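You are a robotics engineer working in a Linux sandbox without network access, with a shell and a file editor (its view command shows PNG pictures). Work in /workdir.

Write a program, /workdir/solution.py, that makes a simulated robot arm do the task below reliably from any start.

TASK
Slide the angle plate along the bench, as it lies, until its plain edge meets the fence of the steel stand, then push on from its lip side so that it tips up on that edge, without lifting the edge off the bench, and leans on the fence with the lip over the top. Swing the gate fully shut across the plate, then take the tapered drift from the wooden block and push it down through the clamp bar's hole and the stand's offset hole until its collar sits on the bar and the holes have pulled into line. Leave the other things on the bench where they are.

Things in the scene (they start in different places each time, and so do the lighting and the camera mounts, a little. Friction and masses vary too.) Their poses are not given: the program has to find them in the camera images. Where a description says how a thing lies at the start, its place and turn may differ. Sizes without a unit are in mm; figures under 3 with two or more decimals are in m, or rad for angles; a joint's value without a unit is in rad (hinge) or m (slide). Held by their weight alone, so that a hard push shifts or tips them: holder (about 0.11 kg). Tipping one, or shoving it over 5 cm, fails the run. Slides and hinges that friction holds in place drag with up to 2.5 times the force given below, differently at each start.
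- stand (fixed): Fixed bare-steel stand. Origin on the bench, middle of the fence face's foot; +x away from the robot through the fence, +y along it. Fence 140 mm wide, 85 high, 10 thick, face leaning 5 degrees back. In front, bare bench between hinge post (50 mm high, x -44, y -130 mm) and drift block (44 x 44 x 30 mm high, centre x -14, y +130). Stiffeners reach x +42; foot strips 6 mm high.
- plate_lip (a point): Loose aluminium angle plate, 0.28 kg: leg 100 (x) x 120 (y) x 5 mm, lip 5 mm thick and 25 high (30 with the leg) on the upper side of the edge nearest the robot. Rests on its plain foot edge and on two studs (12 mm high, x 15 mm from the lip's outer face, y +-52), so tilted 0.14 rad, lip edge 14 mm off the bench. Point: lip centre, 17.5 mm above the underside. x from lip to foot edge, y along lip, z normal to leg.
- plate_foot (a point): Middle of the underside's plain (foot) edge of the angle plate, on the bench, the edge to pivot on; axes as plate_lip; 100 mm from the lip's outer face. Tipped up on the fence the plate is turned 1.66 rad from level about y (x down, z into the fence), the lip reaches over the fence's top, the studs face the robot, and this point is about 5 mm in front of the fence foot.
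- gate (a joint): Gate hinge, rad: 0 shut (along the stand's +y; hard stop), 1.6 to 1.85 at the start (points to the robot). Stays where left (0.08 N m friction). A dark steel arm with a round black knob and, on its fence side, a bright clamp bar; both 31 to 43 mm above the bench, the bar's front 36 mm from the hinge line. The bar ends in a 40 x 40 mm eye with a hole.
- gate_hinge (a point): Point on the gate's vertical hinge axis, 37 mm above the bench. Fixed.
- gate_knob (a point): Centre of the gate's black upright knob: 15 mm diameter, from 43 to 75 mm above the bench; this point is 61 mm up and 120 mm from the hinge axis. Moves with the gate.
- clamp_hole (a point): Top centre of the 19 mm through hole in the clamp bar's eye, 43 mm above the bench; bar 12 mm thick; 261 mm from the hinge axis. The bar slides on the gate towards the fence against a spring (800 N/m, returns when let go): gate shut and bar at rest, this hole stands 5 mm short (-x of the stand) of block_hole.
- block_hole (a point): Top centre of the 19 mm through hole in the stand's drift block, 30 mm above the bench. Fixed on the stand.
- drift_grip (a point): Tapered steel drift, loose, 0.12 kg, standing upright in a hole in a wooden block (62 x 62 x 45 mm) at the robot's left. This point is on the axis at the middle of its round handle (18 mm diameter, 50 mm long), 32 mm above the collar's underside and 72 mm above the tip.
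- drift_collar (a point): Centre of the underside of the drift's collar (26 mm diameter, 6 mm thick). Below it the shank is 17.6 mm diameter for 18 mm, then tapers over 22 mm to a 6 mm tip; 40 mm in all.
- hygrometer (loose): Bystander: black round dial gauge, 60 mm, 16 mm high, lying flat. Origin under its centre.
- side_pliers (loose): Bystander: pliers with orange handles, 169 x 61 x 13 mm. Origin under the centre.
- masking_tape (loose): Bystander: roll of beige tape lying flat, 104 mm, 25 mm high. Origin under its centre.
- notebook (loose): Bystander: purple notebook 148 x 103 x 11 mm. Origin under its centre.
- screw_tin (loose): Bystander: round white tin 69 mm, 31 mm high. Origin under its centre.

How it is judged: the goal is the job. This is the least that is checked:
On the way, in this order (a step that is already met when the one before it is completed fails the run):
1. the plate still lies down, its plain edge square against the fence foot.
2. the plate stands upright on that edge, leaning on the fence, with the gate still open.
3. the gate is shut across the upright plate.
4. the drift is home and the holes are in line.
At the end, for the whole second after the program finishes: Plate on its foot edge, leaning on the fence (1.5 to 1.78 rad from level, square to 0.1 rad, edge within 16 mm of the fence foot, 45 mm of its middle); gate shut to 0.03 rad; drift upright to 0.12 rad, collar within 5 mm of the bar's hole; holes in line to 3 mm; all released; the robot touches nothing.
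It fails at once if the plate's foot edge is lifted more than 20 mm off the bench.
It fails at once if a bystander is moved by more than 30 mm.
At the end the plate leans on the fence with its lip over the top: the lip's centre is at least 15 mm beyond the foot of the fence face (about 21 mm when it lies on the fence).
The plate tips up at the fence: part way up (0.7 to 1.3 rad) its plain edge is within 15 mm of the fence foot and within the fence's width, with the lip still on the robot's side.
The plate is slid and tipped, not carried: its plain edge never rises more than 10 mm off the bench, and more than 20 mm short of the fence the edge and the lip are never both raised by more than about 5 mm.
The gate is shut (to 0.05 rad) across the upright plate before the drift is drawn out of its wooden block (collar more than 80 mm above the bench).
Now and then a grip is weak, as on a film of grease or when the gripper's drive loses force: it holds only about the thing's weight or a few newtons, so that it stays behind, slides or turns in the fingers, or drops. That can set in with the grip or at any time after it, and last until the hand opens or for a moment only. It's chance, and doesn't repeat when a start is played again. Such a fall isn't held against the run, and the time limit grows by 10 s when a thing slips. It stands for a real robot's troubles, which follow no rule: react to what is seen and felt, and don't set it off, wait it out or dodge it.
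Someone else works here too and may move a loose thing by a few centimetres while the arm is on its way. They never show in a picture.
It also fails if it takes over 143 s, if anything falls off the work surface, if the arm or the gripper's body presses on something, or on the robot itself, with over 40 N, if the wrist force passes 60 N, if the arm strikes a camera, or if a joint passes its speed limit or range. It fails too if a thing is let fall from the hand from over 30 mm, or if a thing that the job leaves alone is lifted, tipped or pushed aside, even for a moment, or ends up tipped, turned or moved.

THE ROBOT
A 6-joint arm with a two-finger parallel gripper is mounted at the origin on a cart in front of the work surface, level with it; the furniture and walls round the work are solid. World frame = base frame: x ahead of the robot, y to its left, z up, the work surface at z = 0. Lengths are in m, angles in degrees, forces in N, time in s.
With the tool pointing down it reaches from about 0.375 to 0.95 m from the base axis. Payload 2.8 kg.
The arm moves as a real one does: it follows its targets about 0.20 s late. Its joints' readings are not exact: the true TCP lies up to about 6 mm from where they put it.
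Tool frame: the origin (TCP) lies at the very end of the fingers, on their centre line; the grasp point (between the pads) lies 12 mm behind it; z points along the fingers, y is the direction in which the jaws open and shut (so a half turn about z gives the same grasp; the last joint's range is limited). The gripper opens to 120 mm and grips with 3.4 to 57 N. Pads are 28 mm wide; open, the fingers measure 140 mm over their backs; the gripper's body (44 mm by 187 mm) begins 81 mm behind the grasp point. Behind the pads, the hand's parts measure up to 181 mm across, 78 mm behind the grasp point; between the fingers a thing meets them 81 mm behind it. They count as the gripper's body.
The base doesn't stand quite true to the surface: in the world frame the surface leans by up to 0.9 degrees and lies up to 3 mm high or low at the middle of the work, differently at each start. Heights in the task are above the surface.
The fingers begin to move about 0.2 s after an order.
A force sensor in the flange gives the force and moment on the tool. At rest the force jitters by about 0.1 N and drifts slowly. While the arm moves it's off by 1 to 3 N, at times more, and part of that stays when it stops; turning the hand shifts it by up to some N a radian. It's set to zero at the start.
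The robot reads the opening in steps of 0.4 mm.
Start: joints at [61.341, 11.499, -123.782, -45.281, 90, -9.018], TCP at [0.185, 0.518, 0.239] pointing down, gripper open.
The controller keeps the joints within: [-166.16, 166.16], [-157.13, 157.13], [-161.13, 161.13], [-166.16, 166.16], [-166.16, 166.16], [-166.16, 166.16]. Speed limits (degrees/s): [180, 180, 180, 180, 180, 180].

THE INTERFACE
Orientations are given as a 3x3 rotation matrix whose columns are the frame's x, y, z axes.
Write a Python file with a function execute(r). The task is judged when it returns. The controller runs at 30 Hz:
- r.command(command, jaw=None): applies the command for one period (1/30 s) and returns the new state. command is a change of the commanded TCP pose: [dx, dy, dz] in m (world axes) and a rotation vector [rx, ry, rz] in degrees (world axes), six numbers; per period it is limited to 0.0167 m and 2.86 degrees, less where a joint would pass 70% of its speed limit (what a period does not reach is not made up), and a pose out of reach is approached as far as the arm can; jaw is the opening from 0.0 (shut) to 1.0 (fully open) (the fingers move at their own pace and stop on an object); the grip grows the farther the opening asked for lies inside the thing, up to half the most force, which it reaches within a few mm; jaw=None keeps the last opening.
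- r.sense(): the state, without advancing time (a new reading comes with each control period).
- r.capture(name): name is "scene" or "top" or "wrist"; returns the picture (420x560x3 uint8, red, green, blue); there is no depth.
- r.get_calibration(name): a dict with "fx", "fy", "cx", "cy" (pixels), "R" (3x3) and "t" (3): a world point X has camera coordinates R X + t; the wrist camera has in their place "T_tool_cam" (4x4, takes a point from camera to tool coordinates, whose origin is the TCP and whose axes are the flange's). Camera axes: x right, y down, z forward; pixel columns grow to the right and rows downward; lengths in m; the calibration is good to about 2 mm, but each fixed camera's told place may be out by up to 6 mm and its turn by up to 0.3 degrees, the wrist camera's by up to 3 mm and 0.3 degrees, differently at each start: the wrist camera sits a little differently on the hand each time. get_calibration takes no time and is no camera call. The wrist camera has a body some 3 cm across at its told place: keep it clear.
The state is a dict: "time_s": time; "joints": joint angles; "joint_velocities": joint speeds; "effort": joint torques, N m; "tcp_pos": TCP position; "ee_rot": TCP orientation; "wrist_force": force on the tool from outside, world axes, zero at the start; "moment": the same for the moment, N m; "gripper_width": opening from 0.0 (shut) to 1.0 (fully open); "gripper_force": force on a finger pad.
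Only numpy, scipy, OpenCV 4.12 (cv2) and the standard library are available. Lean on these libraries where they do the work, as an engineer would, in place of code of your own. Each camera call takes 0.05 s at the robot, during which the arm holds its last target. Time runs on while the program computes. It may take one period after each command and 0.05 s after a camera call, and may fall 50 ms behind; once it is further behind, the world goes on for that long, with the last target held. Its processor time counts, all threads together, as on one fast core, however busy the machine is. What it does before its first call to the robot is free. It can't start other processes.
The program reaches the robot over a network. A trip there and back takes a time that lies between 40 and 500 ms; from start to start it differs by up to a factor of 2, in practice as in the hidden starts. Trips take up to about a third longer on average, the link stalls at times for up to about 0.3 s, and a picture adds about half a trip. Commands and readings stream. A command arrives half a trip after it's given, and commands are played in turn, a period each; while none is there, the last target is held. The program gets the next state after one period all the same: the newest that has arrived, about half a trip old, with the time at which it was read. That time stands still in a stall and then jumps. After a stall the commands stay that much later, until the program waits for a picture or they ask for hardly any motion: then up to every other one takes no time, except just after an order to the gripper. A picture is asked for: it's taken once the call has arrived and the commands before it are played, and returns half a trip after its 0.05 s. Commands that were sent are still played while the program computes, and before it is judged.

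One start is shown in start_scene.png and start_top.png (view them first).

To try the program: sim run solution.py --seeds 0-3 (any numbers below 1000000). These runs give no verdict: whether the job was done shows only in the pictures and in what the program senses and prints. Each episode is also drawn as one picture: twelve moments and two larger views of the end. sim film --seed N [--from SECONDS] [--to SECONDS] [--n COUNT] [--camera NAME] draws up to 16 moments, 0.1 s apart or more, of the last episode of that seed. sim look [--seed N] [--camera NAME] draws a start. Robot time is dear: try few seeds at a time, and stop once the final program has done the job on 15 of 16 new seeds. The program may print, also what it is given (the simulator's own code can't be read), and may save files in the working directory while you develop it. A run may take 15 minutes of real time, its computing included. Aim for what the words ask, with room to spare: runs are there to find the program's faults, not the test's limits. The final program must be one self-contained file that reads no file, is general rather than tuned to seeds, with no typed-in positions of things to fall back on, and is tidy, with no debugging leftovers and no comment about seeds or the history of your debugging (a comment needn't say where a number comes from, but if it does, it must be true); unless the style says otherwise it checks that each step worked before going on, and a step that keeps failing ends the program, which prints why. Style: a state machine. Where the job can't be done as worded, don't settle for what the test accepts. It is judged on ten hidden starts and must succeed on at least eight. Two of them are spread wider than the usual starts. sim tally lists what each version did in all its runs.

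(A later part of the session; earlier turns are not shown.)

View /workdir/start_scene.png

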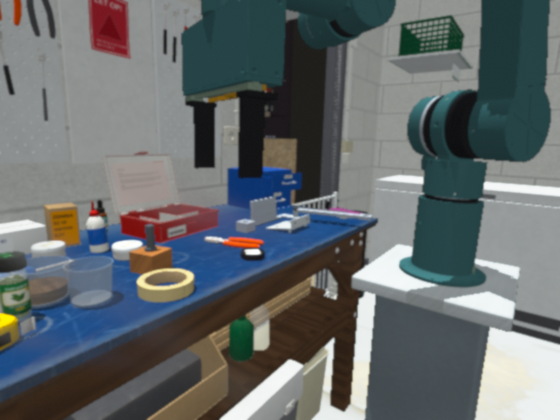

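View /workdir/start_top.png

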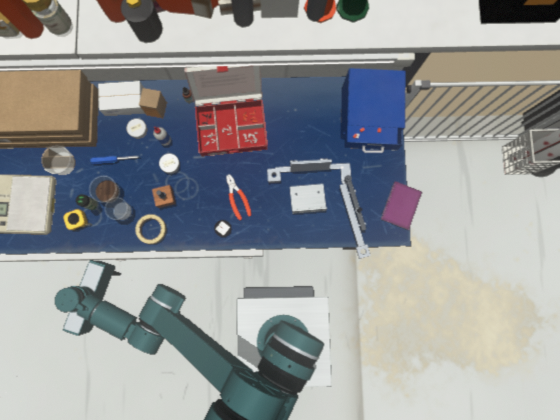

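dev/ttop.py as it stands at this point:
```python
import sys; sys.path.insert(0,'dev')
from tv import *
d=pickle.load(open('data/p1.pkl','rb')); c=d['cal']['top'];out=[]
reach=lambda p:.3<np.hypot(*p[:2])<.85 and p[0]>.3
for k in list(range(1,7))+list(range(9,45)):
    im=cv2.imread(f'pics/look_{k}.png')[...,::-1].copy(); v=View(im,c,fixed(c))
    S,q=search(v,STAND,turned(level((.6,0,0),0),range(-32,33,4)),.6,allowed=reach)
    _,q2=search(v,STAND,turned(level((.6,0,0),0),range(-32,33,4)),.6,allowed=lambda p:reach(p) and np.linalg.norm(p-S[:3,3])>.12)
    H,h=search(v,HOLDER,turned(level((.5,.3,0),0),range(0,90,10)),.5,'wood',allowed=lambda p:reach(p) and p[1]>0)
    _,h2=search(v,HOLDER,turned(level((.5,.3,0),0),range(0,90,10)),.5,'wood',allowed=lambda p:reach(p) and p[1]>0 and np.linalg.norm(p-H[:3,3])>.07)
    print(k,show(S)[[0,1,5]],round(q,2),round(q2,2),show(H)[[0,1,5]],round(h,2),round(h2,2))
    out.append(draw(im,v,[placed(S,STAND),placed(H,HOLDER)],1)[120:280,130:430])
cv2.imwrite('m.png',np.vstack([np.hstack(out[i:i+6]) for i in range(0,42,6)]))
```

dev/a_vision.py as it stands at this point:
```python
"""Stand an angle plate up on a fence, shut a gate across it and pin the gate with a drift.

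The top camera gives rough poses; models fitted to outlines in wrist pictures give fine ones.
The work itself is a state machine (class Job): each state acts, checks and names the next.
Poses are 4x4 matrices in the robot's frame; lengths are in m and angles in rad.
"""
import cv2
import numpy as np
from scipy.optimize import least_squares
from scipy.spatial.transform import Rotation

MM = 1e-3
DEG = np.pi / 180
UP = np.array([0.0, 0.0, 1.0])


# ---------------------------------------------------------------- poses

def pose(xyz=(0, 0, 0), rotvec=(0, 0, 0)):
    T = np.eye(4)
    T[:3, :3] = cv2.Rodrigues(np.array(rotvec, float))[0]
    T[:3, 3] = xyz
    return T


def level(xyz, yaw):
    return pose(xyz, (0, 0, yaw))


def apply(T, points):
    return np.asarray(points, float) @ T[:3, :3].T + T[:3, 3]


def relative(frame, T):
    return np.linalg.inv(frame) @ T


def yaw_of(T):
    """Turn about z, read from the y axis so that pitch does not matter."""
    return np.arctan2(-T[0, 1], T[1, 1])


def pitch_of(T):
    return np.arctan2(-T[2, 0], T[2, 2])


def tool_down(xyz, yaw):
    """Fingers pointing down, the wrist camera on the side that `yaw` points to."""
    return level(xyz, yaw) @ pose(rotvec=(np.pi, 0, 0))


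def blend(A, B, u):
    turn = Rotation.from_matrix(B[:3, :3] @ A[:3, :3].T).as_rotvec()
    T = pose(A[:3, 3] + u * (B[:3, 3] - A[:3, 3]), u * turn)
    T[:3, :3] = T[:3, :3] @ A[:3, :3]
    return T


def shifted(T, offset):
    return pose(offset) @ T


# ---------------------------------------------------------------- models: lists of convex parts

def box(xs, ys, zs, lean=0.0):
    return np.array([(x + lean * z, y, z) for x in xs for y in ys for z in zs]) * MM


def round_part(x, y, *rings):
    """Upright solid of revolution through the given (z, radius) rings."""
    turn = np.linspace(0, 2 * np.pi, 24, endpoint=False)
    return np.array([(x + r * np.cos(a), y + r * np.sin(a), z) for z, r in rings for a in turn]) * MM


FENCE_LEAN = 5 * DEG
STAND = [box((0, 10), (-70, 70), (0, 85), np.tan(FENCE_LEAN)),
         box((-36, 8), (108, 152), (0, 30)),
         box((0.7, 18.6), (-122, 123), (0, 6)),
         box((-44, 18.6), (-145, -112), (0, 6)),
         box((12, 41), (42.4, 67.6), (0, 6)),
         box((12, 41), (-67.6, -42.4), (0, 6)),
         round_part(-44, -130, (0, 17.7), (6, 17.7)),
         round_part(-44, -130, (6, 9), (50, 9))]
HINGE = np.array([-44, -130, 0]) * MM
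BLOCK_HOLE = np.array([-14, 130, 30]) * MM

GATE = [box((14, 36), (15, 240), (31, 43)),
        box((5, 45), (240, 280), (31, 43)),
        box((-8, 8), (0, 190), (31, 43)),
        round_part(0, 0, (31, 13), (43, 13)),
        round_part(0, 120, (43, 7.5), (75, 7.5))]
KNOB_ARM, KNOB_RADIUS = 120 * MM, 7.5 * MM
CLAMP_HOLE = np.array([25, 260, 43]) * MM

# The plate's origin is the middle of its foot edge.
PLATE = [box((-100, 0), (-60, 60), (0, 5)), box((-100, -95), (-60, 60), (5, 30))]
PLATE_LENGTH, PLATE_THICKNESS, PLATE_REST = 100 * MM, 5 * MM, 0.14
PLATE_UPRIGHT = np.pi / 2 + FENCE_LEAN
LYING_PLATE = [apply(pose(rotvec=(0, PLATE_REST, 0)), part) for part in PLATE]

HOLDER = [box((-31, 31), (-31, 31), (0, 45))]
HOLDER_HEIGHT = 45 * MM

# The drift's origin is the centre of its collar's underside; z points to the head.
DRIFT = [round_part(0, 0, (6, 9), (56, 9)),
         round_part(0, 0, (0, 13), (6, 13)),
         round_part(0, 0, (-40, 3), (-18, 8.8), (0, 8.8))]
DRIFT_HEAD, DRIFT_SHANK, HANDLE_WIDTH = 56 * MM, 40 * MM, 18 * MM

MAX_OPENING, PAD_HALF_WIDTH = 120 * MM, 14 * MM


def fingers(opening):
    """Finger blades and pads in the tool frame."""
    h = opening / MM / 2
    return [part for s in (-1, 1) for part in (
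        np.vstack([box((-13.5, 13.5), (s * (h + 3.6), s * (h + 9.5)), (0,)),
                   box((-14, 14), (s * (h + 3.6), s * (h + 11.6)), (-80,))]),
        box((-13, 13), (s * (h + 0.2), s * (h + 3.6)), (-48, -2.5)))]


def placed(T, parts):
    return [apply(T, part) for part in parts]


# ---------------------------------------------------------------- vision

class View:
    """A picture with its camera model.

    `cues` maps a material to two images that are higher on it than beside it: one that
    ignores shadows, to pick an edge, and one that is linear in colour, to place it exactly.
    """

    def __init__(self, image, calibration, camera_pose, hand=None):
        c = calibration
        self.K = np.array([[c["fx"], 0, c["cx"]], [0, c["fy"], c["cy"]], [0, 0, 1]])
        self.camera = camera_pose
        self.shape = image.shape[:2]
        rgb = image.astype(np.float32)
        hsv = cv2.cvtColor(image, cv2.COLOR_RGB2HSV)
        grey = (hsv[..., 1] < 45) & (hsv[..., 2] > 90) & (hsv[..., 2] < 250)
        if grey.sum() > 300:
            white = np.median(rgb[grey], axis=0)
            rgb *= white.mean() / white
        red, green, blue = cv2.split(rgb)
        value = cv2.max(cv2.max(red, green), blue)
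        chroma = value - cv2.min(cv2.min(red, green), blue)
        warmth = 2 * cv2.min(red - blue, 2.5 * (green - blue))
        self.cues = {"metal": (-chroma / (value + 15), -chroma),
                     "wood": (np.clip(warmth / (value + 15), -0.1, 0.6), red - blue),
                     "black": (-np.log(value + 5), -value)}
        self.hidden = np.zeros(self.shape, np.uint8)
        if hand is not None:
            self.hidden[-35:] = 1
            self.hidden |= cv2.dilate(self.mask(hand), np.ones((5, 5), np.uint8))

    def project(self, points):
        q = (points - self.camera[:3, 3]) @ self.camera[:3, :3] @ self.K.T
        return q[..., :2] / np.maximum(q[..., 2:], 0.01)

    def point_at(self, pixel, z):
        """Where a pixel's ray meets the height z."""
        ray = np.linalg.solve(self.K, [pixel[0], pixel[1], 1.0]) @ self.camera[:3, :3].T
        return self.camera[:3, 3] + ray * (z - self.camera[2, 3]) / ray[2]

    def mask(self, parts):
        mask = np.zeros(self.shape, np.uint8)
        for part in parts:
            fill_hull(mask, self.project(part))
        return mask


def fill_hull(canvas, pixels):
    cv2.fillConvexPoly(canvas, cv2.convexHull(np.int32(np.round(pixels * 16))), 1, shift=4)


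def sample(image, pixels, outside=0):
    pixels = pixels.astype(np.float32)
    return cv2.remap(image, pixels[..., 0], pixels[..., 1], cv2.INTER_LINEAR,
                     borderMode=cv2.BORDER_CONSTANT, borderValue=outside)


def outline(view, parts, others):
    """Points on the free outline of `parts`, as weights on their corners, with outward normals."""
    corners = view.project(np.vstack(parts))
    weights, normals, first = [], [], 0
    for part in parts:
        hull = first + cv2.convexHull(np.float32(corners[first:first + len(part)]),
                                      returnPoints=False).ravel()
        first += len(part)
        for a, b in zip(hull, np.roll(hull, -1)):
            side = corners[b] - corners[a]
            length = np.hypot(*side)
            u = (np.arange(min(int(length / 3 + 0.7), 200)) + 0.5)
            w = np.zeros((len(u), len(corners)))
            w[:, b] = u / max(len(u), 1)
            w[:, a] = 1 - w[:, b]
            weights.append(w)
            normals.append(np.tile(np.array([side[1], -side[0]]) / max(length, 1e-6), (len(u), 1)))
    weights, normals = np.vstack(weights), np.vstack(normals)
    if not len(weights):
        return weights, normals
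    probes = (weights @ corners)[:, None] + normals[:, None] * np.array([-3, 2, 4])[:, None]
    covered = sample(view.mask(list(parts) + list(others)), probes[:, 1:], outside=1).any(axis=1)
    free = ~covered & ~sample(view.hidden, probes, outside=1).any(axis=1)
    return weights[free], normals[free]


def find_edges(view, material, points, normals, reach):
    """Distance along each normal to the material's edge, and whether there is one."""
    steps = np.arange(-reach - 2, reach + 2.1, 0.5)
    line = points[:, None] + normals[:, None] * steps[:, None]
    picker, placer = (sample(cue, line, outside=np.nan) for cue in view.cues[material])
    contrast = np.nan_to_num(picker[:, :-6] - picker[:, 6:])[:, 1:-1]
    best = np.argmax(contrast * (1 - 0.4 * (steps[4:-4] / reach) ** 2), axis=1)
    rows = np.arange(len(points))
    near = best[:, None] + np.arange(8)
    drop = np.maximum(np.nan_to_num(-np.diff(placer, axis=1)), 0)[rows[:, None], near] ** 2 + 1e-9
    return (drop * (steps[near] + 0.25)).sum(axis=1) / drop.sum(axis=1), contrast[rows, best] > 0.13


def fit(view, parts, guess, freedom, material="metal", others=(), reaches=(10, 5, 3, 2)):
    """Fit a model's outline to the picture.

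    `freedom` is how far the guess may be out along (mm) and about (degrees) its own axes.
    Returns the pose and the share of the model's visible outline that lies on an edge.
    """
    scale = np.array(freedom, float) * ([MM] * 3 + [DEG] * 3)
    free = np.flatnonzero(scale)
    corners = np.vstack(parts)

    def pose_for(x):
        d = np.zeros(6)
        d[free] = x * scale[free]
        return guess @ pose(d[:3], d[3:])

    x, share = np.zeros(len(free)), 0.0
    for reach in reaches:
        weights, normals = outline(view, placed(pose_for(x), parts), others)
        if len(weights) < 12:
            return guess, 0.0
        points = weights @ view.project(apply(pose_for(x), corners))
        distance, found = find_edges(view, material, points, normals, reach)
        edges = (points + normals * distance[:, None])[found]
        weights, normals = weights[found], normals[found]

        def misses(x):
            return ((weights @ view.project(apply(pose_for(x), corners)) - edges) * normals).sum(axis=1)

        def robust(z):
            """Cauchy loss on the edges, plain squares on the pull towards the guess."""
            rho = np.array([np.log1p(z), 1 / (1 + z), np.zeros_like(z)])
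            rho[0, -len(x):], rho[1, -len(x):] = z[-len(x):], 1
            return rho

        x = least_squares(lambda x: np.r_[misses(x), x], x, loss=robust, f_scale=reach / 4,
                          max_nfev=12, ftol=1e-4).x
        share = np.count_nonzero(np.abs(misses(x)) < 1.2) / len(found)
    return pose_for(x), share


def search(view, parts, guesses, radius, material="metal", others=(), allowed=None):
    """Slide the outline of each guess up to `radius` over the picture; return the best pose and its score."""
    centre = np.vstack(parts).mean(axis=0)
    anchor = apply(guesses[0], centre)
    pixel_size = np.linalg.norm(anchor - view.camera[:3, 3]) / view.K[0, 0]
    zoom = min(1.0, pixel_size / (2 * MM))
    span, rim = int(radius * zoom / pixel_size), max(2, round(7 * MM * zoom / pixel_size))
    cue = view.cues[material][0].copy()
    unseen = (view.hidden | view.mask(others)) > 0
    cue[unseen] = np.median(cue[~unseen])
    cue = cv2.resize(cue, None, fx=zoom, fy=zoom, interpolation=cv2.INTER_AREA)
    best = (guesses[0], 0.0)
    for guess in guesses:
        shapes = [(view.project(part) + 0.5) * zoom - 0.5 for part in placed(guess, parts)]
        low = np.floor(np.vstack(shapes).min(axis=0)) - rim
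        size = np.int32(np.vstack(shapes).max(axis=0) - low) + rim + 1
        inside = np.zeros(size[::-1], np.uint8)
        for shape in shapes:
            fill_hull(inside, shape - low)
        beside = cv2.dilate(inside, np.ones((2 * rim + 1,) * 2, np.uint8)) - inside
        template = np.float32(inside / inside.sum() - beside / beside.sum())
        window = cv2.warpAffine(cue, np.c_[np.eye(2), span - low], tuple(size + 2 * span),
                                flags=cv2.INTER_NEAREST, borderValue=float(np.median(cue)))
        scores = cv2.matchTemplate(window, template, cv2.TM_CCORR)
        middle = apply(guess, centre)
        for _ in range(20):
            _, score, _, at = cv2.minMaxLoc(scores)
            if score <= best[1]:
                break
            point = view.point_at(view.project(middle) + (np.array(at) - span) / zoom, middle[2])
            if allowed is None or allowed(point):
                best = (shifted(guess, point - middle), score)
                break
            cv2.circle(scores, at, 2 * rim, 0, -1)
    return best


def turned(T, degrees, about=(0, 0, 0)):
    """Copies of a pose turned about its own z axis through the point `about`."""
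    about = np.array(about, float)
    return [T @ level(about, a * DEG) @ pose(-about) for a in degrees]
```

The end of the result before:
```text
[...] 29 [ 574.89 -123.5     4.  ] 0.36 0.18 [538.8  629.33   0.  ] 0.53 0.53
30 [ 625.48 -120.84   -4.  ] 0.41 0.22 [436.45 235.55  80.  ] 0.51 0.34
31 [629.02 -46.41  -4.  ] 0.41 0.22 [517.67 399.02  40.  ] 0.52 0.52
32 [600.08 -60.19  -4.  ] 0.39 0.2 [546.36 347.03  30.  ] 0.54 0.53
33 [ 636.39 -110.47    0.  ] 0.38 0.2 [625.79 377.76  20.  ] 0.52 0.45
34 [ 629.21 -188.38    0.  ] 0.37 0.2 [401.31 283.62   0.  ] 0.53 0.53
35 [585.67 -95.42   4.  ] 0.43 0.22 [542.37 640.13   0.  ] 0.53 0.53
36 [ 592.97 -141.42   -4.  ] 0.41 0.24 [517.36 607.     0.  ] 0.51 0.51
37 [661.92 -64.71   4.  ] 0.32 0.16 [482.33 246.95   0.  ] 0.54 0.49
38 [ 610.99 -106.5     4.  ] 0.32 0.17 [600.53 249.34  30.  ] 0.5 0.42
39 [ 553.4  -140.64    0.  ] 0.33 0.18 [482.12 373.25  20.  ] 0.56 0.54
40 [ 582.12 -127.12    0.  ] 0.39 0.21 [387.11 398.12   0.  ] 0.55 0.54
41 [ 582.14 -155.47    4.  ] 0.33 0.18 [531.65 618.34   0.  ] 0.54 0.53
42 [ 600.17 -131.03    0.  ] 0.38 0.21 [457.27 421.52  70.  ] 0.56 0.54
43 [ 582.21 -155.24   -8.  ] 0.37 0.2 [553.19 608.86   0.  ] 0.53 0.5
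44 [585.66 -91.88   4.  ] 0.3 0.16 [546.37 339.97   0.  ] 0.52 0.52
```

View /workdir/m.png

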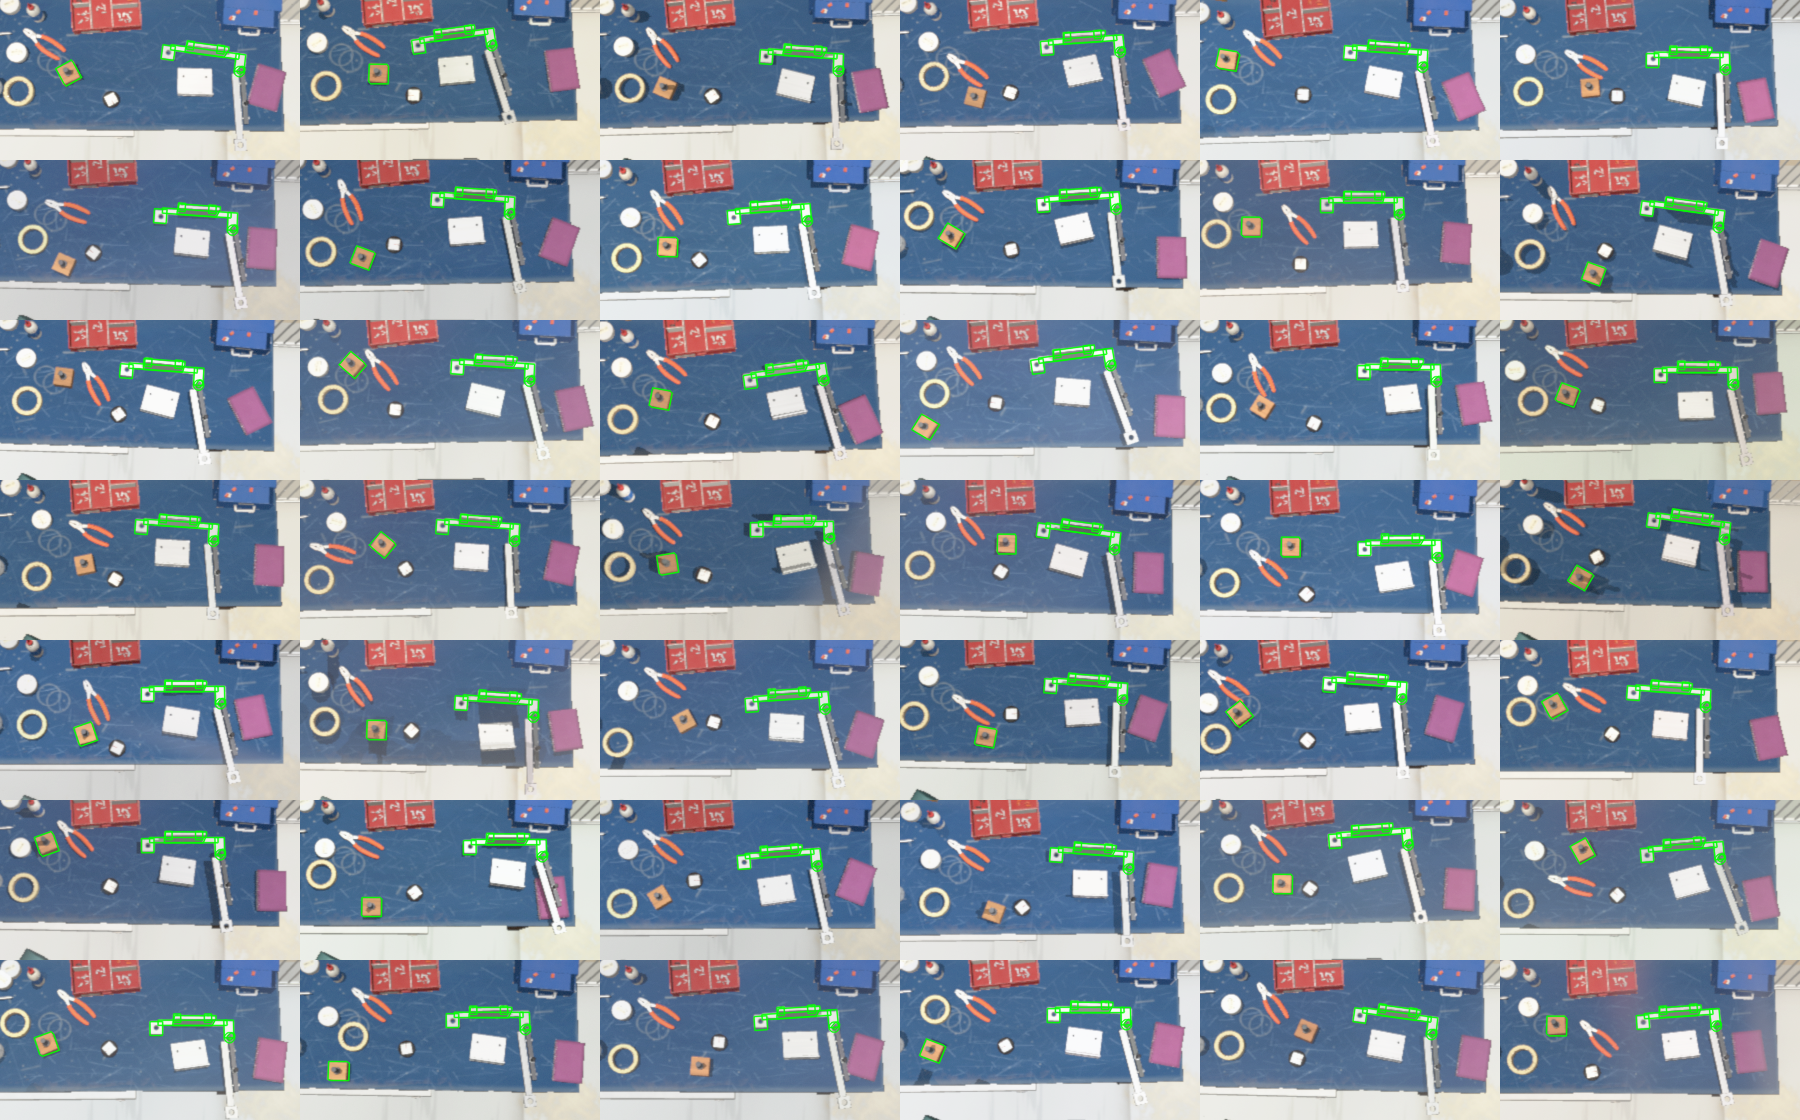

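```bash
cd /workdir; python3 - <<'E'
s=open('dev/a_vision.py').read()
s=s.replace("""        warmth = 2 * cv2.min(red - blue, 2.5 * (green - blue))
""","""        hue = cv2.cvtColor(rgb, cv2.COLOR_RGB2HSV)[..., 0]
        wood_hue = np.clip((16 - np.abs(hue - 26)) / 9, 0, 1)
""")
s=s.replace("(np.clip(warmth / (value + 15), -0.1, 0.6), red - blue)","(wood_hue * chroma / (value + 100), red - blue)")
s=s.replace("""def search(view, parts, guesses, radius, material="metal", others=(), allowed=None):
    \"\"\"Slide the outline of each guess up to `radius` over the picture; return the best pose and its score.\"\"\"""","""def search(view, parts, guesses, radius, material="metal", others=(), allowed=None, inlay=()):
    \"\"\"Slide the outline of each guess up to `radius` over the picture.

    `inlay` are parts of another material that go with the model. Returns the best pose and its score.
    \"\"\"""")
s=s.replace("""        shapes = [(view.project(part) + 0.5) * zoom - 0.5 for part in placed(guess, parts)]
""","""        shapes = [(view.project(part) + 0.5) * zoom - 0.5 for part in placed(guess, [*parts, *inlay])]
""")
s=s.replace("""        for shape in shapes:
            fill_hull(inside, shape - low)
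        beside = cv2.dilate(inside, np.ones((2 * rim + 1,) * 2, np.uint8)) - inside
        template = np.float32(inside / inside.sum() - beside / beside.sum())
""","""        other = inside.copy()
        for i, shape in enumerate(shapes):
            fill_hull(inside if i < len(parts) else other, shape - low)
        inside &= ~other
        beside = cv2.dilate(inside, np.ones((2 * rim + 1,) * 2, np.uint8)) - inside
        beside = beside + 4 * other
        template = np.float32(inside / inside.sum() - beside / beside.sum())
""")
s=s.replace("""DRIFT_HEAD,""","""DRIFT_IN_HOLDER = [part + HOLDER_HEIGHT * UP for part in DRIFT[:2]]
DRIFT_HEAD,""")
open('dev/a_vision.py','w').write(s)
s=open('dev/ttop.py').read().replace("'wood',","'wood',inlay=DRIFT_IN_HOLDER,")
open('dev/ttop.py','w').write(s)
E
python3 dev/ttop.py | awk '{print}' | cut -d']' -f2- 
```

```text
 0.39 0.22 [521.39 297.01  30.  ] 0.22 0.07
 0.4 0.21 [517.87 258.22   0.  ] 0.21 0.0
 0.4 0.23 [468.07 306.21  60.  ] 0.2 0.08
 0.4 0.2 [432.87 270.39   0.  ] 0.17 0.07
 0.41 0.2 [567.8 446.7   0. ] 0.22 0.15
 0.34 0.19 [468.22 218.65   0.  ] 0.17 0.14
 0.33 0.19 [408.25 308.18  60.  ] 0.19 0.07
 0.4 0.21 [429.28 312.21  60.  ] 0.2 0.07
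 0.35 0.19 [471.62 299.29   0.  ] 0.2 0.14
 0.41 0.21 [507.03 356.44  60.  ] 0.23 0.1
 0.35 0.19 [542.76 357.51   0.  ] 0.19 0.0
 0.39 0.2 [373.58 203.09  80.  ] 0.18 0.06
 0.4 0.22 [578.78 316.11   0.  ] 0.19 0.09
 0.32 0.18 [622.18 356.32  50.  ] 0.21 0.0
 0.37 0.2 [499.96 324.6    0.  ] 0.21 0.06
 0.33 0.18 [400.98 447.41  60.  ] 0.21 0.1
 0.37 0.21 [471.59 316.82  60.  ] 0.21 0.12
 0.29 0.17 [514.24 300.35  60.  ] 0.19 0.07
 0.39 0.2 [478.8  236.36   0.  ] 0.19 0.05
 0.4 0.21 [550.09 244.79  60.  ] 0.18 0.0
 0.33 0.18 [482.24 299.56   0.  ] 0.19 0.0
 0.36 0.19 [553.79 160.2    0.  ] 0.18 0.0
 0.37 0.22 [542.96 216.45   0.  ] 0.2 0.14
 0.36 0.2 [429.39 252.86  60.  ] 0.17 0.0
 0.42 0.24 [447.01 235.75  20.  ] 0.2 0.12
 0.31 0.18 [461.06 267.52   0.  ] 0.17 0.04
 0.36 0.18 [492.99 240.14  30.  ] 0.2 0.05
 0.41 0.22 [436.46 232.05   0.  ] 0.18 0.05
 0.41 0.22 [517.67 399.02  40.  ] 0.23 0.08
 0.39 0.2 [546.36 347.03  30.  ] 0.21 0.0
 0.38 0.2 [629.43 377.87  30.  ] 0.19 0.0
 0.37 0.2 [397.82 280.05   0.  ] 0.21 0.08
 0.43 0.22 [432.77 326.28  30.  ] 0.22 0.12
 0.41 0.24 [384.02 206.73  60.  ] 0.19 0.11
 0.32 0.16 [478.79 246.88   0.  ] 0.21 0.05
 0.32 0.17 [600.54 245.79  30.  ] 0.2 0.0
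 0.33 0.18 [482.12 373.25  30.  ] 0.23 0.09
 0.39 0.21 [383.62 401.49   0.  ] 0.22 0.09
 0.33 0.18 [401.51 179.19   0.  ] 0.2 0.08
 0.38 0.21 [457.26 425.02  60.  ] 0.21 0.12
 0.37 0.2 [528.72 163.41  60.  ] 0.19 0.06
 0.3 0.16 [549.96 340.07   0.  ] 0.2 0.0
```

```bash
cd /workdir; cat > dev/b_arm.py <<'E'


# ---------------------------------------------------------------- the arm

RATE = 30
SPEED, TURN_RATE = 0.22, 50 * DEG
CREEP = 1.5 * MM          # per second: contact is stiff and is reported up to a second late
NEAREST_REACH, FARTHEST_REACH = 0.375, 0.85


def ease(u):
    u = np.clip(u, 0, 1)
    return u * u * (3 - 2 * u)


def within_reach(T):
    """The pose moved straight out from the base if it is too close in."""
    radius = np.hypot(*T[:2, 3])
    return shifted(T, np.r_[T[:2, 3] * max(NEAREST_REACH / radius - 1, 0), 0])


class Arm:
    """Streams poses to the robot and keeps track of the commanded one."""

    def __init__(self, robot):
        self.robot = robot
        self.state = robot.sense()
        self.target = self.tcp
        self.calibration = robot.get_calibration("wrist")
        self.camera_mount = np.array(self.calibration["T_tool_cam"])
        self.zero = np.zeros(3)

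    @property
    def tcp(self):
        T = pose(self.state["tcp_pos"])
        T[:3, :3] = self.state["ee_rot"]
        return T

    @property
    def force(self):
        return self.state["wrist_force"] - self.zero

    @property
    def opening(self):
        return self.state["gripper_width"] * MAX_OPENING

    def step(self, T, opening=None):
        turn = Rotation.from_matrix(T[:3, :3] @ self.target[:3, :3].T).as_rotvec(degrees=True)
        jaw = None if opening is None else opening / MAX_OPENING
        self.state = self.robot.command(np.r_[T[:3, 3] - self.target[:3, 3], turn], jaw)
        self.target = T

    def hold(self, seconds, opening=None):
        for _ in range(round(seconds * RATE)):
            self.step(self.target, opening)

    def follow(self, path, seconds, opening=None, limit=None):
        """Play path(0..1), easing in and out. Stops and returns False if the force passes `limit`."""
        count = max(round(seconds * RATE), 1)
        for i in range(count):
            self.step(path(ease((i + 1) / count)), opening)
            if limit and np.linalg.norm(self.force) > limit:
                return False
        return True

    def move(self, T, speed=SPEED, opening=None, limit=None):
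        """Straight move; `speed` is the peak speed."""
        start = self.target
        turn = Rotation.from_matrix(relative(start, T)[:3, :3]).magnitude()
        seconds = 1.5 * max(np.linalg.norm(T[:3, 3] - start[:3, 3]) / speed, turn / TURN_RATE, 0.25)
        return self.follow(lambda u: blend(start, T, u), seconds, opening, limit)

    def rise_to(self, z, speed=SPEED, opening=None):
        if z > self.target[2, 3]:
            self.move(shifted(self.target, (z - self.target[2, 3]) * UP), speed, opening)

    def travel(self, T, opening=None):
        """Move through free space, swinging round the base rather than cutting close to it."""
        start = self.target
        turn = Rotation.from_matrix(relative(start, T)[:3, :3]).magnitude()
        seconds = max(np.linalg.norm(T[:3, 3] - start[:3, 3]) / SPEED, 1.5 * turn / TURN_RATE) + 0.35
        self.follow(lambda u: blend(blend(start, T, u), within_reach(blend(start, T, u)),
                                    min(1, 8 * u, 8 - 8 * u)), seconds, opening)

    def settle(self):
        """Wait until the readings show the arm at rest at its target."""
        self.hold(0.3)
        for _ in range(round(1.5 * RATE)):
            if (np.linalg.norm(self.state["tcp_pos"] - self.target[:3, 3]) < 1.5 * MM
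                    and np.abs(self.state["joint_velocities"]).max() < 0.8):
                break
            self.step(self.target)

    def tare(self):
        self.settle()
        readings = []
        for _ in range(6):
            self.step(self.target)
            readings.append(self.state["wrist_force"])
        self.zero = np.mean(readings, axis=0)

    def creep(self, direction, distance, threshold, preload=0.0):
        """Inch along until something pushes back, then stand `preload` past that point.

        Returns the pose of first contact, or None if nothing was met.
        """
        start, pushes = self.target, 0
        for i in range(round((distance / CREEP + 1.2) * RATE)):
            self.step(shifted(start, direction * min(distance, CREEP * (i + 1) / RATE)))
            pushes = pushes + 1 if -self.force @ direction > threshold else 0
            if pushes == 2:
                reached = (self.state["tcp_pos"] - start[:3, 3]) @ direction
                self.step(shifted(start, direction * (reached + preload)))
                return shifted(start, direction * reached)
        return None

    def picture(self):
        """A wrist picture taken at rest, with the state that belongs to it."""
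        self.hold(0.45)
        image = self.robot.capture("wrist")
        self.state = self.robot.sense()
        return image

    def view(self, image=None):
        image = self.picture() if image is None else image
        return View(image, self.calibration, self.tcp @ self.camera_mount,
                    placed(self.tcp, fingers(self.opening)))

    def overhead(self):
        c = self.robot.get_calibration("top")
        world_to_camera = pose(c["t"])
        world_to_camera[:3, :3] = c["R"]
        return View(self.robot.capture("top"), c, np.linalg.inv(world_to_camera))

    def calibrate(self, image):
        """Correct the camera's told place from where it sees the fully open fingers."""
        told = np.array(self.calibration["T_tool_cam"])
        view = View(image, self.calibration, told)
        view.hidden[-60:] = 1
        seen, share = fit(view, fingers(MAX_OPENING), np.eye(4), (4, 4, 4, 0, 0, 0), "black",
                          reaches=(16, 8, 4, 2))
        self.camera_mount = relative(seen, told)
        self.target = self.tcp
        return share > 0.5
E
cat > dev/c_job.py <<'E'


# ---------------------------------------------------------------- the job

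TRAVEL_HEIGHT = 135 * MM      # fingertips clear of the upright plate and the standing drift
PUSH_OPENING = 56 * MM        # both fingers bear on the lip, inside the studs
PUSH_HEIGHT = 4.5 * MM        # fingertips well below the lip's lower corner
FINGER_BACK = 10 * MM
GRIP_HEIGHT = 16 * MM         # fingertips above the collar's underside
GATE_SHUT = 0.012
ATTEMPTS = 4


class Failure(Exception):
    """The job cannot go on; the text says why."""


def in_work_area(point):
    return point[0] > 0.3 and np.hypot(*point[:2]) < FARTHEST_REACH


def lip_corner(angle):
    """x and z, from the fence's foot, of the plate's rearmost corner while it tips against the fence."""
    foot = PLATE_THICKNESS * (np.cos(angle) * np.tan(FENCE_LEAN) - np.sin(angle))
    return foot - PLATE_LENGTH * np.cos(angle), PLATE_LENGTH * np.sin(angle)


class Job:
    """Each state is a method that returns the next state, or None when the job is done."""

    def __init__(self, robot):
        self.arm = Arm(robot)
        self.stand = self.plate = self.holder = self.drift = self.in_hand = self.hole = None
        self.gate_angle = 1.72
        self.false_holders = []
        self.complaint = ""

    def run(self):
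        visits = {}
        state = self.survey
        while state:
            name = state.__name__
            visits[name] = visits.get(name, 0) + 1
            if visits[name] > ATTEMPTS:
                raise Failure(f"{name} tried {ATTEMPTS} times; last problem: {self.complaint}")
            self.say(name)
            state = state()

    def say(self, text):
        print(f"{self.arm.state['time_s']:6.1f} s  {text}")

    def retry(self, state, complaint):
        self.complaint = complaint
        self.say("  " + complaint)
        return state

    # ---- what is known of the scene

    @property
    def gate(self):
        return self.stand @ level(HINGE, self.gate_angle)

    @property
    def fixtures(self):
        return placed(self.stand, STAND) + placed(self.gate, GATE)

    def over_stand(self, x, y, z, yaw=0.0):
        return tool_down(apply(self.stand, (x, y, z)), yaw_of(self.stand) + yaw)

    def see_gate(self, view, others=()):
        gate, share = fit(view, GATE, self.gate, (0, 0, 0, 0, 0, 6), reaches=(12, 6, 3, 2),
                          others=placed(self.stand, STAND) + list(others))
        self.gate_angle = yaw_of(relative(self.stand, gate))
        return share > 0.4

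    def see_lying_plate(self, view, guess, radius):
        guesses = turned(guess, range(-36, 37, 4), about=(-PLATE_LENGTH / 2, 0, 0))
        rough, _ = search(view, LYING_PLATE, guesses, radius, others=self.fixtures)
        plate, share = fit(view, LYING_PLATE, rough, (5, 5, 1.5, 0, 0, 4), others=self.fixtures,
                           reaches=(14, 7, 3, 2))
        self.say(f"DBG plate {share:.2f} {dbg(relative(self.stand, plate))}")
        if share > 0.6:
            self.plate = plate
        return share > 0.6

    # ---- finding things

    def survey(self):
        """Rough place of the stand, from above."""
        middle = level(((NEAREST_REACH + FARTHEST_REACH) / 2, 0, 0), 0)
        self.stand, score = search(self.arm.overhead(), STAND, turned(middle, range(-40, 41, 4)), 0.6,
                                   allowed=in_work_area)
        if score < 0.2:
            return self.retry(self.survey, "no stand in the top picture")
        return self.inspect

    def inspect(self):
        """One wrist picture of stand, gate and plate; it also calibrates the camera."""
        arm = self.arm
        arm.travel(self.over_stand(-75 * MM, 0, 0.22), MAX_OPENING)
        image = arm.picture()
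        if not arm.calibrate(image):
            return self.retry(self.inspect, "the fingers are not where the camera should see them")
        view = arm.view(image)
        rough, _ = search(view, STAND, turned(self.stand, range(-6, 7, 2)), 30 * MM)
        self.stand = rough
        self.stand, share = fit(view, STAND, rough, (5, 5, 5, 0.5, 0.5, 2), others=placed(self.gate, GATE))
        self.say(f"DBG stand {share:.2f} {dbg(self.stand)} cam {dbg(arm.camera_mount @ np.linalg.inv(arm.calibration['T_tool_cam']))}")
        if share < 0.6:
            return self.retry(self.survey, "the stand's outline does not fit")
        self.gate_angle = max(np.arange(1.3, 2.1, 0.03), key=lambda angle: view.cues["metal"][0][
            view.mask(placed(self.stand @ level(HINGE, angle), [box((14, 36), (15, 150), (31, 43))])) > 0].mean())
        if not self.see_gate(view):
            return self.retry(self.inspect, "the gate's outline does not fit")
        if not self.see_lying_plate(view, self.stand @ pose((-60 * MM, 0, 0)), 90 * MM):
            return self.retry(self.inspect, "no lying plate in front of the fence")
        return self.aim_at_plate

    # ---- the plate

    @staticmethod
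    def pusher(plate, gap, height=PUSH_HEIGHT):
        """Tool pose with the fingers' front edges `gap` behind the lying plate."""
        x = -PLATE_LENGTH * np.cos(PLATE_REST) - PAD_HALF_WIDTH - gap
        return tool_down(apply(plate, (x, 0, height)), yaw_of(plate))

    def aim_at_plate(self):
        """Look again from close by, in case the plate was moved, and come down behind it."""
        arm, before = self.arm, self.plate
        arm.travel(self.pusher(before, -30 * MM, 95 * MM), MAX_OPENING)
        if not self.see_lying_plate(arm.view(), before, 60 * MM):
            arm.rise_to(TRAVEL_HEIGHT)
            return self.retry(self.inspect, "lost sight of the plate")
        if np.linalg.norm(self.plate[:3, 3] - before[:3, 3]) > 10 * MM:
            return self.retry(self.aim_at_plate, "the plate has been moved")
        arm.move(self.pusher(self.plate, 10 * MM, 60 * MM), opening=PUSH_OPENING)
        arm.move(self.pusher(self.plate, 10 * MM), speed=0.1)
        return self.slide_plate

    def slide_plate(self):
        """Push with both fingers, steering the plate square and towards the fence's middle."""
        arm = self.arm
        to_centre = pose((-60 * MM, 0, 0))
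        start = relative(self.stand, self.plate @ to_centre)
        (x0, y0, z0), yaw0 = start[:3, 3], yaw_of(start)
        x1 = to_centre[0, 3] - 4 * MM
        run = max(x1 - x0, 0)
        sidestep = run * np.tan(np.clip(np.arctan2(-y0, run), yaw0 / 2 - 0.35, yaw0 / 2 + 0.35))

        def path(u):
            centre = level((x0 + u * run, y0 + u * sidestep, z0), yaw0 * (1 - min(1, u / 0.85)))
            return self.pusher(self.stand @ centre @ np.linalg.inv(to_centre), 0)

        arm.tare()
        clear = arm.move(path(0), speed=0.03, limit=12) and arm.follow(path, 1 + run / 0.035, limit=12)
        arm.settle()
        forward = self.stand[:3, 0]
        contact = arm.creep(forward, 10 * MM, 6, preload=0.4 * MM) if clear else None
        if contact is not None:
            short = lip_corner(PLATE_REST)[0] - PAD_HALF_WIDTH - relative(self.stand, contact)[0, 3]
            self.say(f"DBG short {short/MM:.2f} {dbg(relative(self.stand, contact))}")
            if abs(short) < 4 * MM:
                return self.tip_plate
        arm.move(shifted(arm.target, -forward * 10 * MM))
        arm.rise_to(TRAVEL_HEIGHT)
        return self.retry(self.inspect, "the plate did not meet the fence squarely")

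    def tip_plate(self):
        """Follow the lip's corner round its arc; the foot edge stays down in the fence's corner."""
        arm = self.arm
        start = arm.target
        x0, z0 = lip_corner(PLATE_REST)

        def path(u):
            angle = PLATE_REST + u * (93 * DEG - PLATE_REST)
            x, z = lip_corner(angle)
            lag = 22 * MM * ease((angle - 55 * DEG) / (38 * DEG))
            return shifted(start, self.stand[:3, :3] @ (x - x0, 0, z - z0 - lag))

        arm.hold(0.4)
        if not arm.follow(path, 7, limit=30):
            self.complaint = "the plate jammed while tipping"
        arm.hold(0.3)
        arm.move(shifted(arm.target, -self.stand[:3, 0] * 25 * MM), speed=0.1)
        arm.rise_to(TRAVEL_HEIGHT)
        return self.check_plate

    def check_plate(self):
        arm = self.arm
        arm.travel(self.over_stand(-110 * MM, -20 * MM, 0.2), MAX_OPENING)
        view = arm.view()
        self.see_gate(view)
        self.say(f"DBG gate {self.gate_angle:.3f}")
        return self.shut_gate

    # ---- the gate

    def behind_knob(self, angle, height=52 * MM):
        """Shut fingers with the back of one against the knob when the gate stands at `angle`."""
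        gate = self.stand @ level(HINGE, angle)
        return tool_down(apply(gate, (-KNOB_RADIUS - FINGER_BACK, KNOB_ARM, height)),
                         yaw_of(self.stand) + angle - np.pi / 2)

    def shut_gate(self):
        arm = self.arm
        first, last = self.gate_angle + 0.1, 0.03
        arm.travel(self.behind_knob(first, 115 * MM), 0)
        arm.move(self.behind_knob(first), speed=0.12)
        arm.follow(lambda u: self.behind_knob(first + u * (last - first)), 1 + 2.2 * (first - last))
        arm.tare()
        forward = self.stand[:3, 0]
        contact = arm.creep(forward, 9 * MM, 5)
        self.say(f"DBG gate stop {dbg(relative(self.behind_knob(0), contact)) if contact is not None else None}")
        arm.move(shifted(arm.target, -forward * 10 * MM))
        arm.rise_to(TRAVEL_HEIGHT)
        self.gate_angle = 0.0
        return self.check_gate

    def check_gate(self):
        """From above the holes: is the gate shut, and where exactly is the block's hole?"""
        arm = self.arm
        arm.travel(self.over_stand(*BLOCK_HOLE[:2] - (15 * MM, 10 * MM), TRAVEL_HEIGHT), MAX_OPENING)
        view = arm.view()
        upright = placed(self.stand @ pose((-5 * MM, 0, 0), (0, PLATE_UPRIGHT, 0)), [box((-100, 0), (-110, 110), (-12, 30))])
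        near, share = fit(view, STAND + placed(level(HINGE, 0), GATE), self.stand, (3, 3, 1, 0, 0, 0), others=upright)
        self.say(f"DBG near {share:.2f} {dbg(relative(self.stand, near))}")
        self.hole = apply(near, BLOCK_HOLE)
        return self.find_holder

    # ---- the drift

    def find_holder(self):
        middle = level(((NEAREST_REACH + FARTHEST_REACH) / 2, 0, 0), 0)
        self.holder, score = search(self.top, HOLDER, turned(middle, range(0, 90, 10)), 0.7, "wood",
                                    inlay=DRIFT_IN_HOLDER, allowed=lambda p: in_work_area(p) and p[1] > 0)
        return self.aim_at_drift

    def aim_at_drift(self):
        arm, before = self.arm, self.holder
        arm.travel(within_reach(tool_down(before[:3, 3] + (-0.02, 0, TRAVEL_HEIGHT), 0)), MAX_OPENING)
        view = arm.view()
        rough, score = search(view, HOLDER, turned(before, range(0, 90, 5)), 80 * MM, "wood", inlay=DRIFT_IN_HOLDER)
        self.holder, share = fit(view, HOLDER, rough, (5, 5, 3, 0, 0, 4), "wood", others=placed(rough, DRIFT_IN_HOLDER))
        self.drift, share2 = fit(view, DRIFT[:2], self.holder @ pose(HOLDER_HEIGHT * UP), (2, 2, 0, 0, 0, 0), reaches=(5, 3, 2))
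        self.say(f"DBG holder {score:.2f} {share:.2f} {dbg(self.holder)} drift {share2:.2f} {dbg(self.drift)}")
        return self.take_drift

    def take_drift(self):
        arm = self.arm
        grip = tool_down(self.drift[:3, 3] + GRIP_HEIGHT * UP, 0)
        arm.move(shifted(grip, 50 * MM * UP), opening=60 * MM)
        arm.move(grip, speed=0.12)
        arm.hold(0.2)
        arm.hold(1.2, opening=0)
        arm.move(shifted(grip, 60 * MM * UP), speed=0.08)
        self.in_hand = relative(grip, level(self.drift[:3, 3], 0))
        view = arm.view()
        seen, share = fit(view, DRIFT, arm.tcp @ self.in_hand, (3, 1, 5, 0, 3, 0))
        self.say(f"DBG held {arm.opening/MM:.1f} {arm.state['gripper_force']:.1f} {share:.2f} {dbg(relative(arm.tcp @ self.in_hand, seen))}")
        return self.carry_drift

    def carry_drift(self):
        arm = self.arm
        arm.travel(tool_down(self.hole + (-4 * MM, 0, 13 * MM + DRIFT_SHANK + GRIP_HEIGHT + 20 * MM), 0))
        view = arm.view()
        seen, share = fit(view, DRIFT, arm.tcp @ self.in_hand, (3, 1, 5, 0, 3, 0), others=self.fixtures)
        self.say(f"DBG held {arm.opening/MM:.1f} {arm.state['gripper_force']:.1f} {share:.2f} {dbg(relative(arm.tcp @ self.in_hand, seen))}")
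        return self.insert_drift

    def insert_drift(self):
        arm = self.arm
        back = -self.stand[:3, 0]

        def at(depth, short):
            return tool_down(self.hole + back * short + (13 * MM + DRIFT_SHANK + GRIP_HEIGHT - depth) * UP, 0)

        arm.tare()
        arm.move(at(8 * MM, 3.5 * MM), speed=0.04)
        arm.move(at(18 * MM, 0), speed=0.015, limit=20)
        arm.move(at(37 * MM, 0), speed=0.015, limit=20)
        arm.tare()
        contact = arm.creep(-UP, 10 * MM, 6)
        self.say(f"DBG seat {dbg(relative(at(40 * MM, 0), contact)) if contact is not None else None}")
        arm.hold(0.2)
        arm.hold(0.7, opening=50 * MM)
        arm.rise_to(TRAVEL_HEIGHT)
        arm.view()
        return None


def execute(r):
    cv2.setNumThreads(1)
    try:
        Job(r).run()
        print("Done: the plate stands on the fence, the gate is shut and the drift is home.")
    except Failure as failure:
        print(f"Gave up: {failure}")
E
sed -i 's/self.stand, score = search(self.arm.overhead(), STAND/self.top = self.arm.overhead()\n        self.stand, score = search(self.top, STAND/' dev/c_job.py
cat > dev/z_rec.py <<'E'


def dbg(T): return np.r_[T[:3,3]*1000,Rotation.from_matrix(T[:3,:3]).as_rotvec(degrees=True)].round(1).tolist()
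_execute=execute
class Rec:
    def __init__(s,r): s.r=r; s.ev=[]
    def sense(s): x=s.r.sense(); s.ev.append(('sense',x)); return x
    def command(s,c,jaw=None): x=s.r.command(c,jaw); s.ev.append(('command',x,np.array(c),jaw)); return x
    def capture(s,n): x=s.r.capture(n); s.ev.append(('capture',x,n)); return x
    def get_calibration(s,n): return s.r.get_calibration(n)
def execute(r):
    import pickle
    rec=Rec(r); cal={n:r.get_calibration(n) for n in('scene','top','wrist')}
    name='/workdir/data/run_%d.pkl'%(cal['top']['fx']*1000)
    print(name)
    try: _execute(rec)
    finally: pickle.dump(dict(cal=cal,ev=rec.ev),open(name,'wb'))
E
cat > dev/build.sh <<'E'
cd /workdir; cat dev/a_vision.py dev/b_arm.py dev/c_job.py dev/z_rec.py > dev/trial.py
E
cat > dev/insp.py <<'E'
import sys,pickle,numpy as np,cv2
np.set_printoptions(precision=1,suppress=True,linewidth=170)
d=pickle.load(open(sys.argv[1],'rb'))
if len(sys.argv)==2:
    ims=[e[1][...,::-1] for e in d['ev'] if e[0]=='capture']
    while len(ims)%3: ims.append(ims[0]*0)
    cv2.imwrite('m.png',np.vstack([np.hstack(ims[i:i+3]) for i in range(0,len(ims),3)]))
else:
    a,b,k=float(sys.argv[2]),float(sys.argv[3]),int(sys.argv[4])
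    L=[e[1] for e in d['ev'] if e[0]=='command' and a<=e[1]['time_s']<=b]
    for s in L[::k]: print('%.2f'%s['time_s'],s['tcp_pos']*1000,s['wrist_force'],'M',s['moment']*10,'w %.1f g %.1f'%(s['gripper_width']*120,s['gripper_force']),'jv %.2f'%abs(s['joint_velocities']).max())
E
sh dev/build.sh; sim run dev/trial.py --seeds 0
```

```text
seed 0: ran (70.56 s, 1.45 s of it while the program computed)
  peaks (forces smoothed over 0.04 s; joint_speed as a share of its limit): {'wrist_N': 15.63, 'joint_speed': 0.24}
  printed:
    /workdir/data/run_446924.pkl
       0.0 s  survey
       0.0 s  inspect
       6.0 s  DBG stand 0.96 [584.7, -182.5, -0.9, -0.2, 0.3, -6.6] cam [0.9, -1.5, 0.4, 0.0, -0.0, 0.0]
       6.0 s  DBG plate 0.99 [-54.9, 29.5, 0.0, 0.0, -0.0, 5.5]
       6.0 s  aim_at_plate
       8.8 s  DBG plate 0.99 [-56.6, 30.4, -1.3, 0.0, -0.0, 5.5]
      10.3 s  slide_plate
      19.4 s  DBG short -0.64 [-112.6, 8.3, 3.2, -179.8, -0.0, -0.5]
      19.4 s  tip_plate
      28.0 s  check_plate
      30.1 s  DBG gate 1.731
      30.1 s  shut_gate
      42.1 s  DBG gate stop [0.6, -0.4, 0.0, 0.0, 0.0, -1.7]
      43.0 s  check_gate
      47.3 s  DBG near 0.86 [0.5, -1.3, -1.3, 0.0, -0.0, -0.0]
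      47.3 s  find_holder
      47.3 s  aim_at_drift
      50.7 s  DBG holder 0.25 1.00 [510.6, 292.4, 2.6, 0.0, 0.0, 24.6] drift 0.75 [511.6, 292.5, 47.6, 0.0, 0.0, 24.6]
      50.7 s  take_drift
      55.7 s  DBG held 17.2 28.5 0.95 [-2.2, 0.0, -2.9, -0.0, 0.4, 0.0]
      55.7 s  carry_drift
      58.9 s  DBG held 17.2 28.5 1.00 [-0.2, 0.1, -0.6, 0.0, -0.2, 0.0]
      58.9 s  insert_drift
      66.2 s  DBG seat [0.0, 0.0, -2.3, -0.0, -0.0, 0.0]
    Done: the plate stands on the fence, the gate is shut and the drift is home.
seed 0 drawn, picture: /workdir/pics/film_3_0.png
1 run
```

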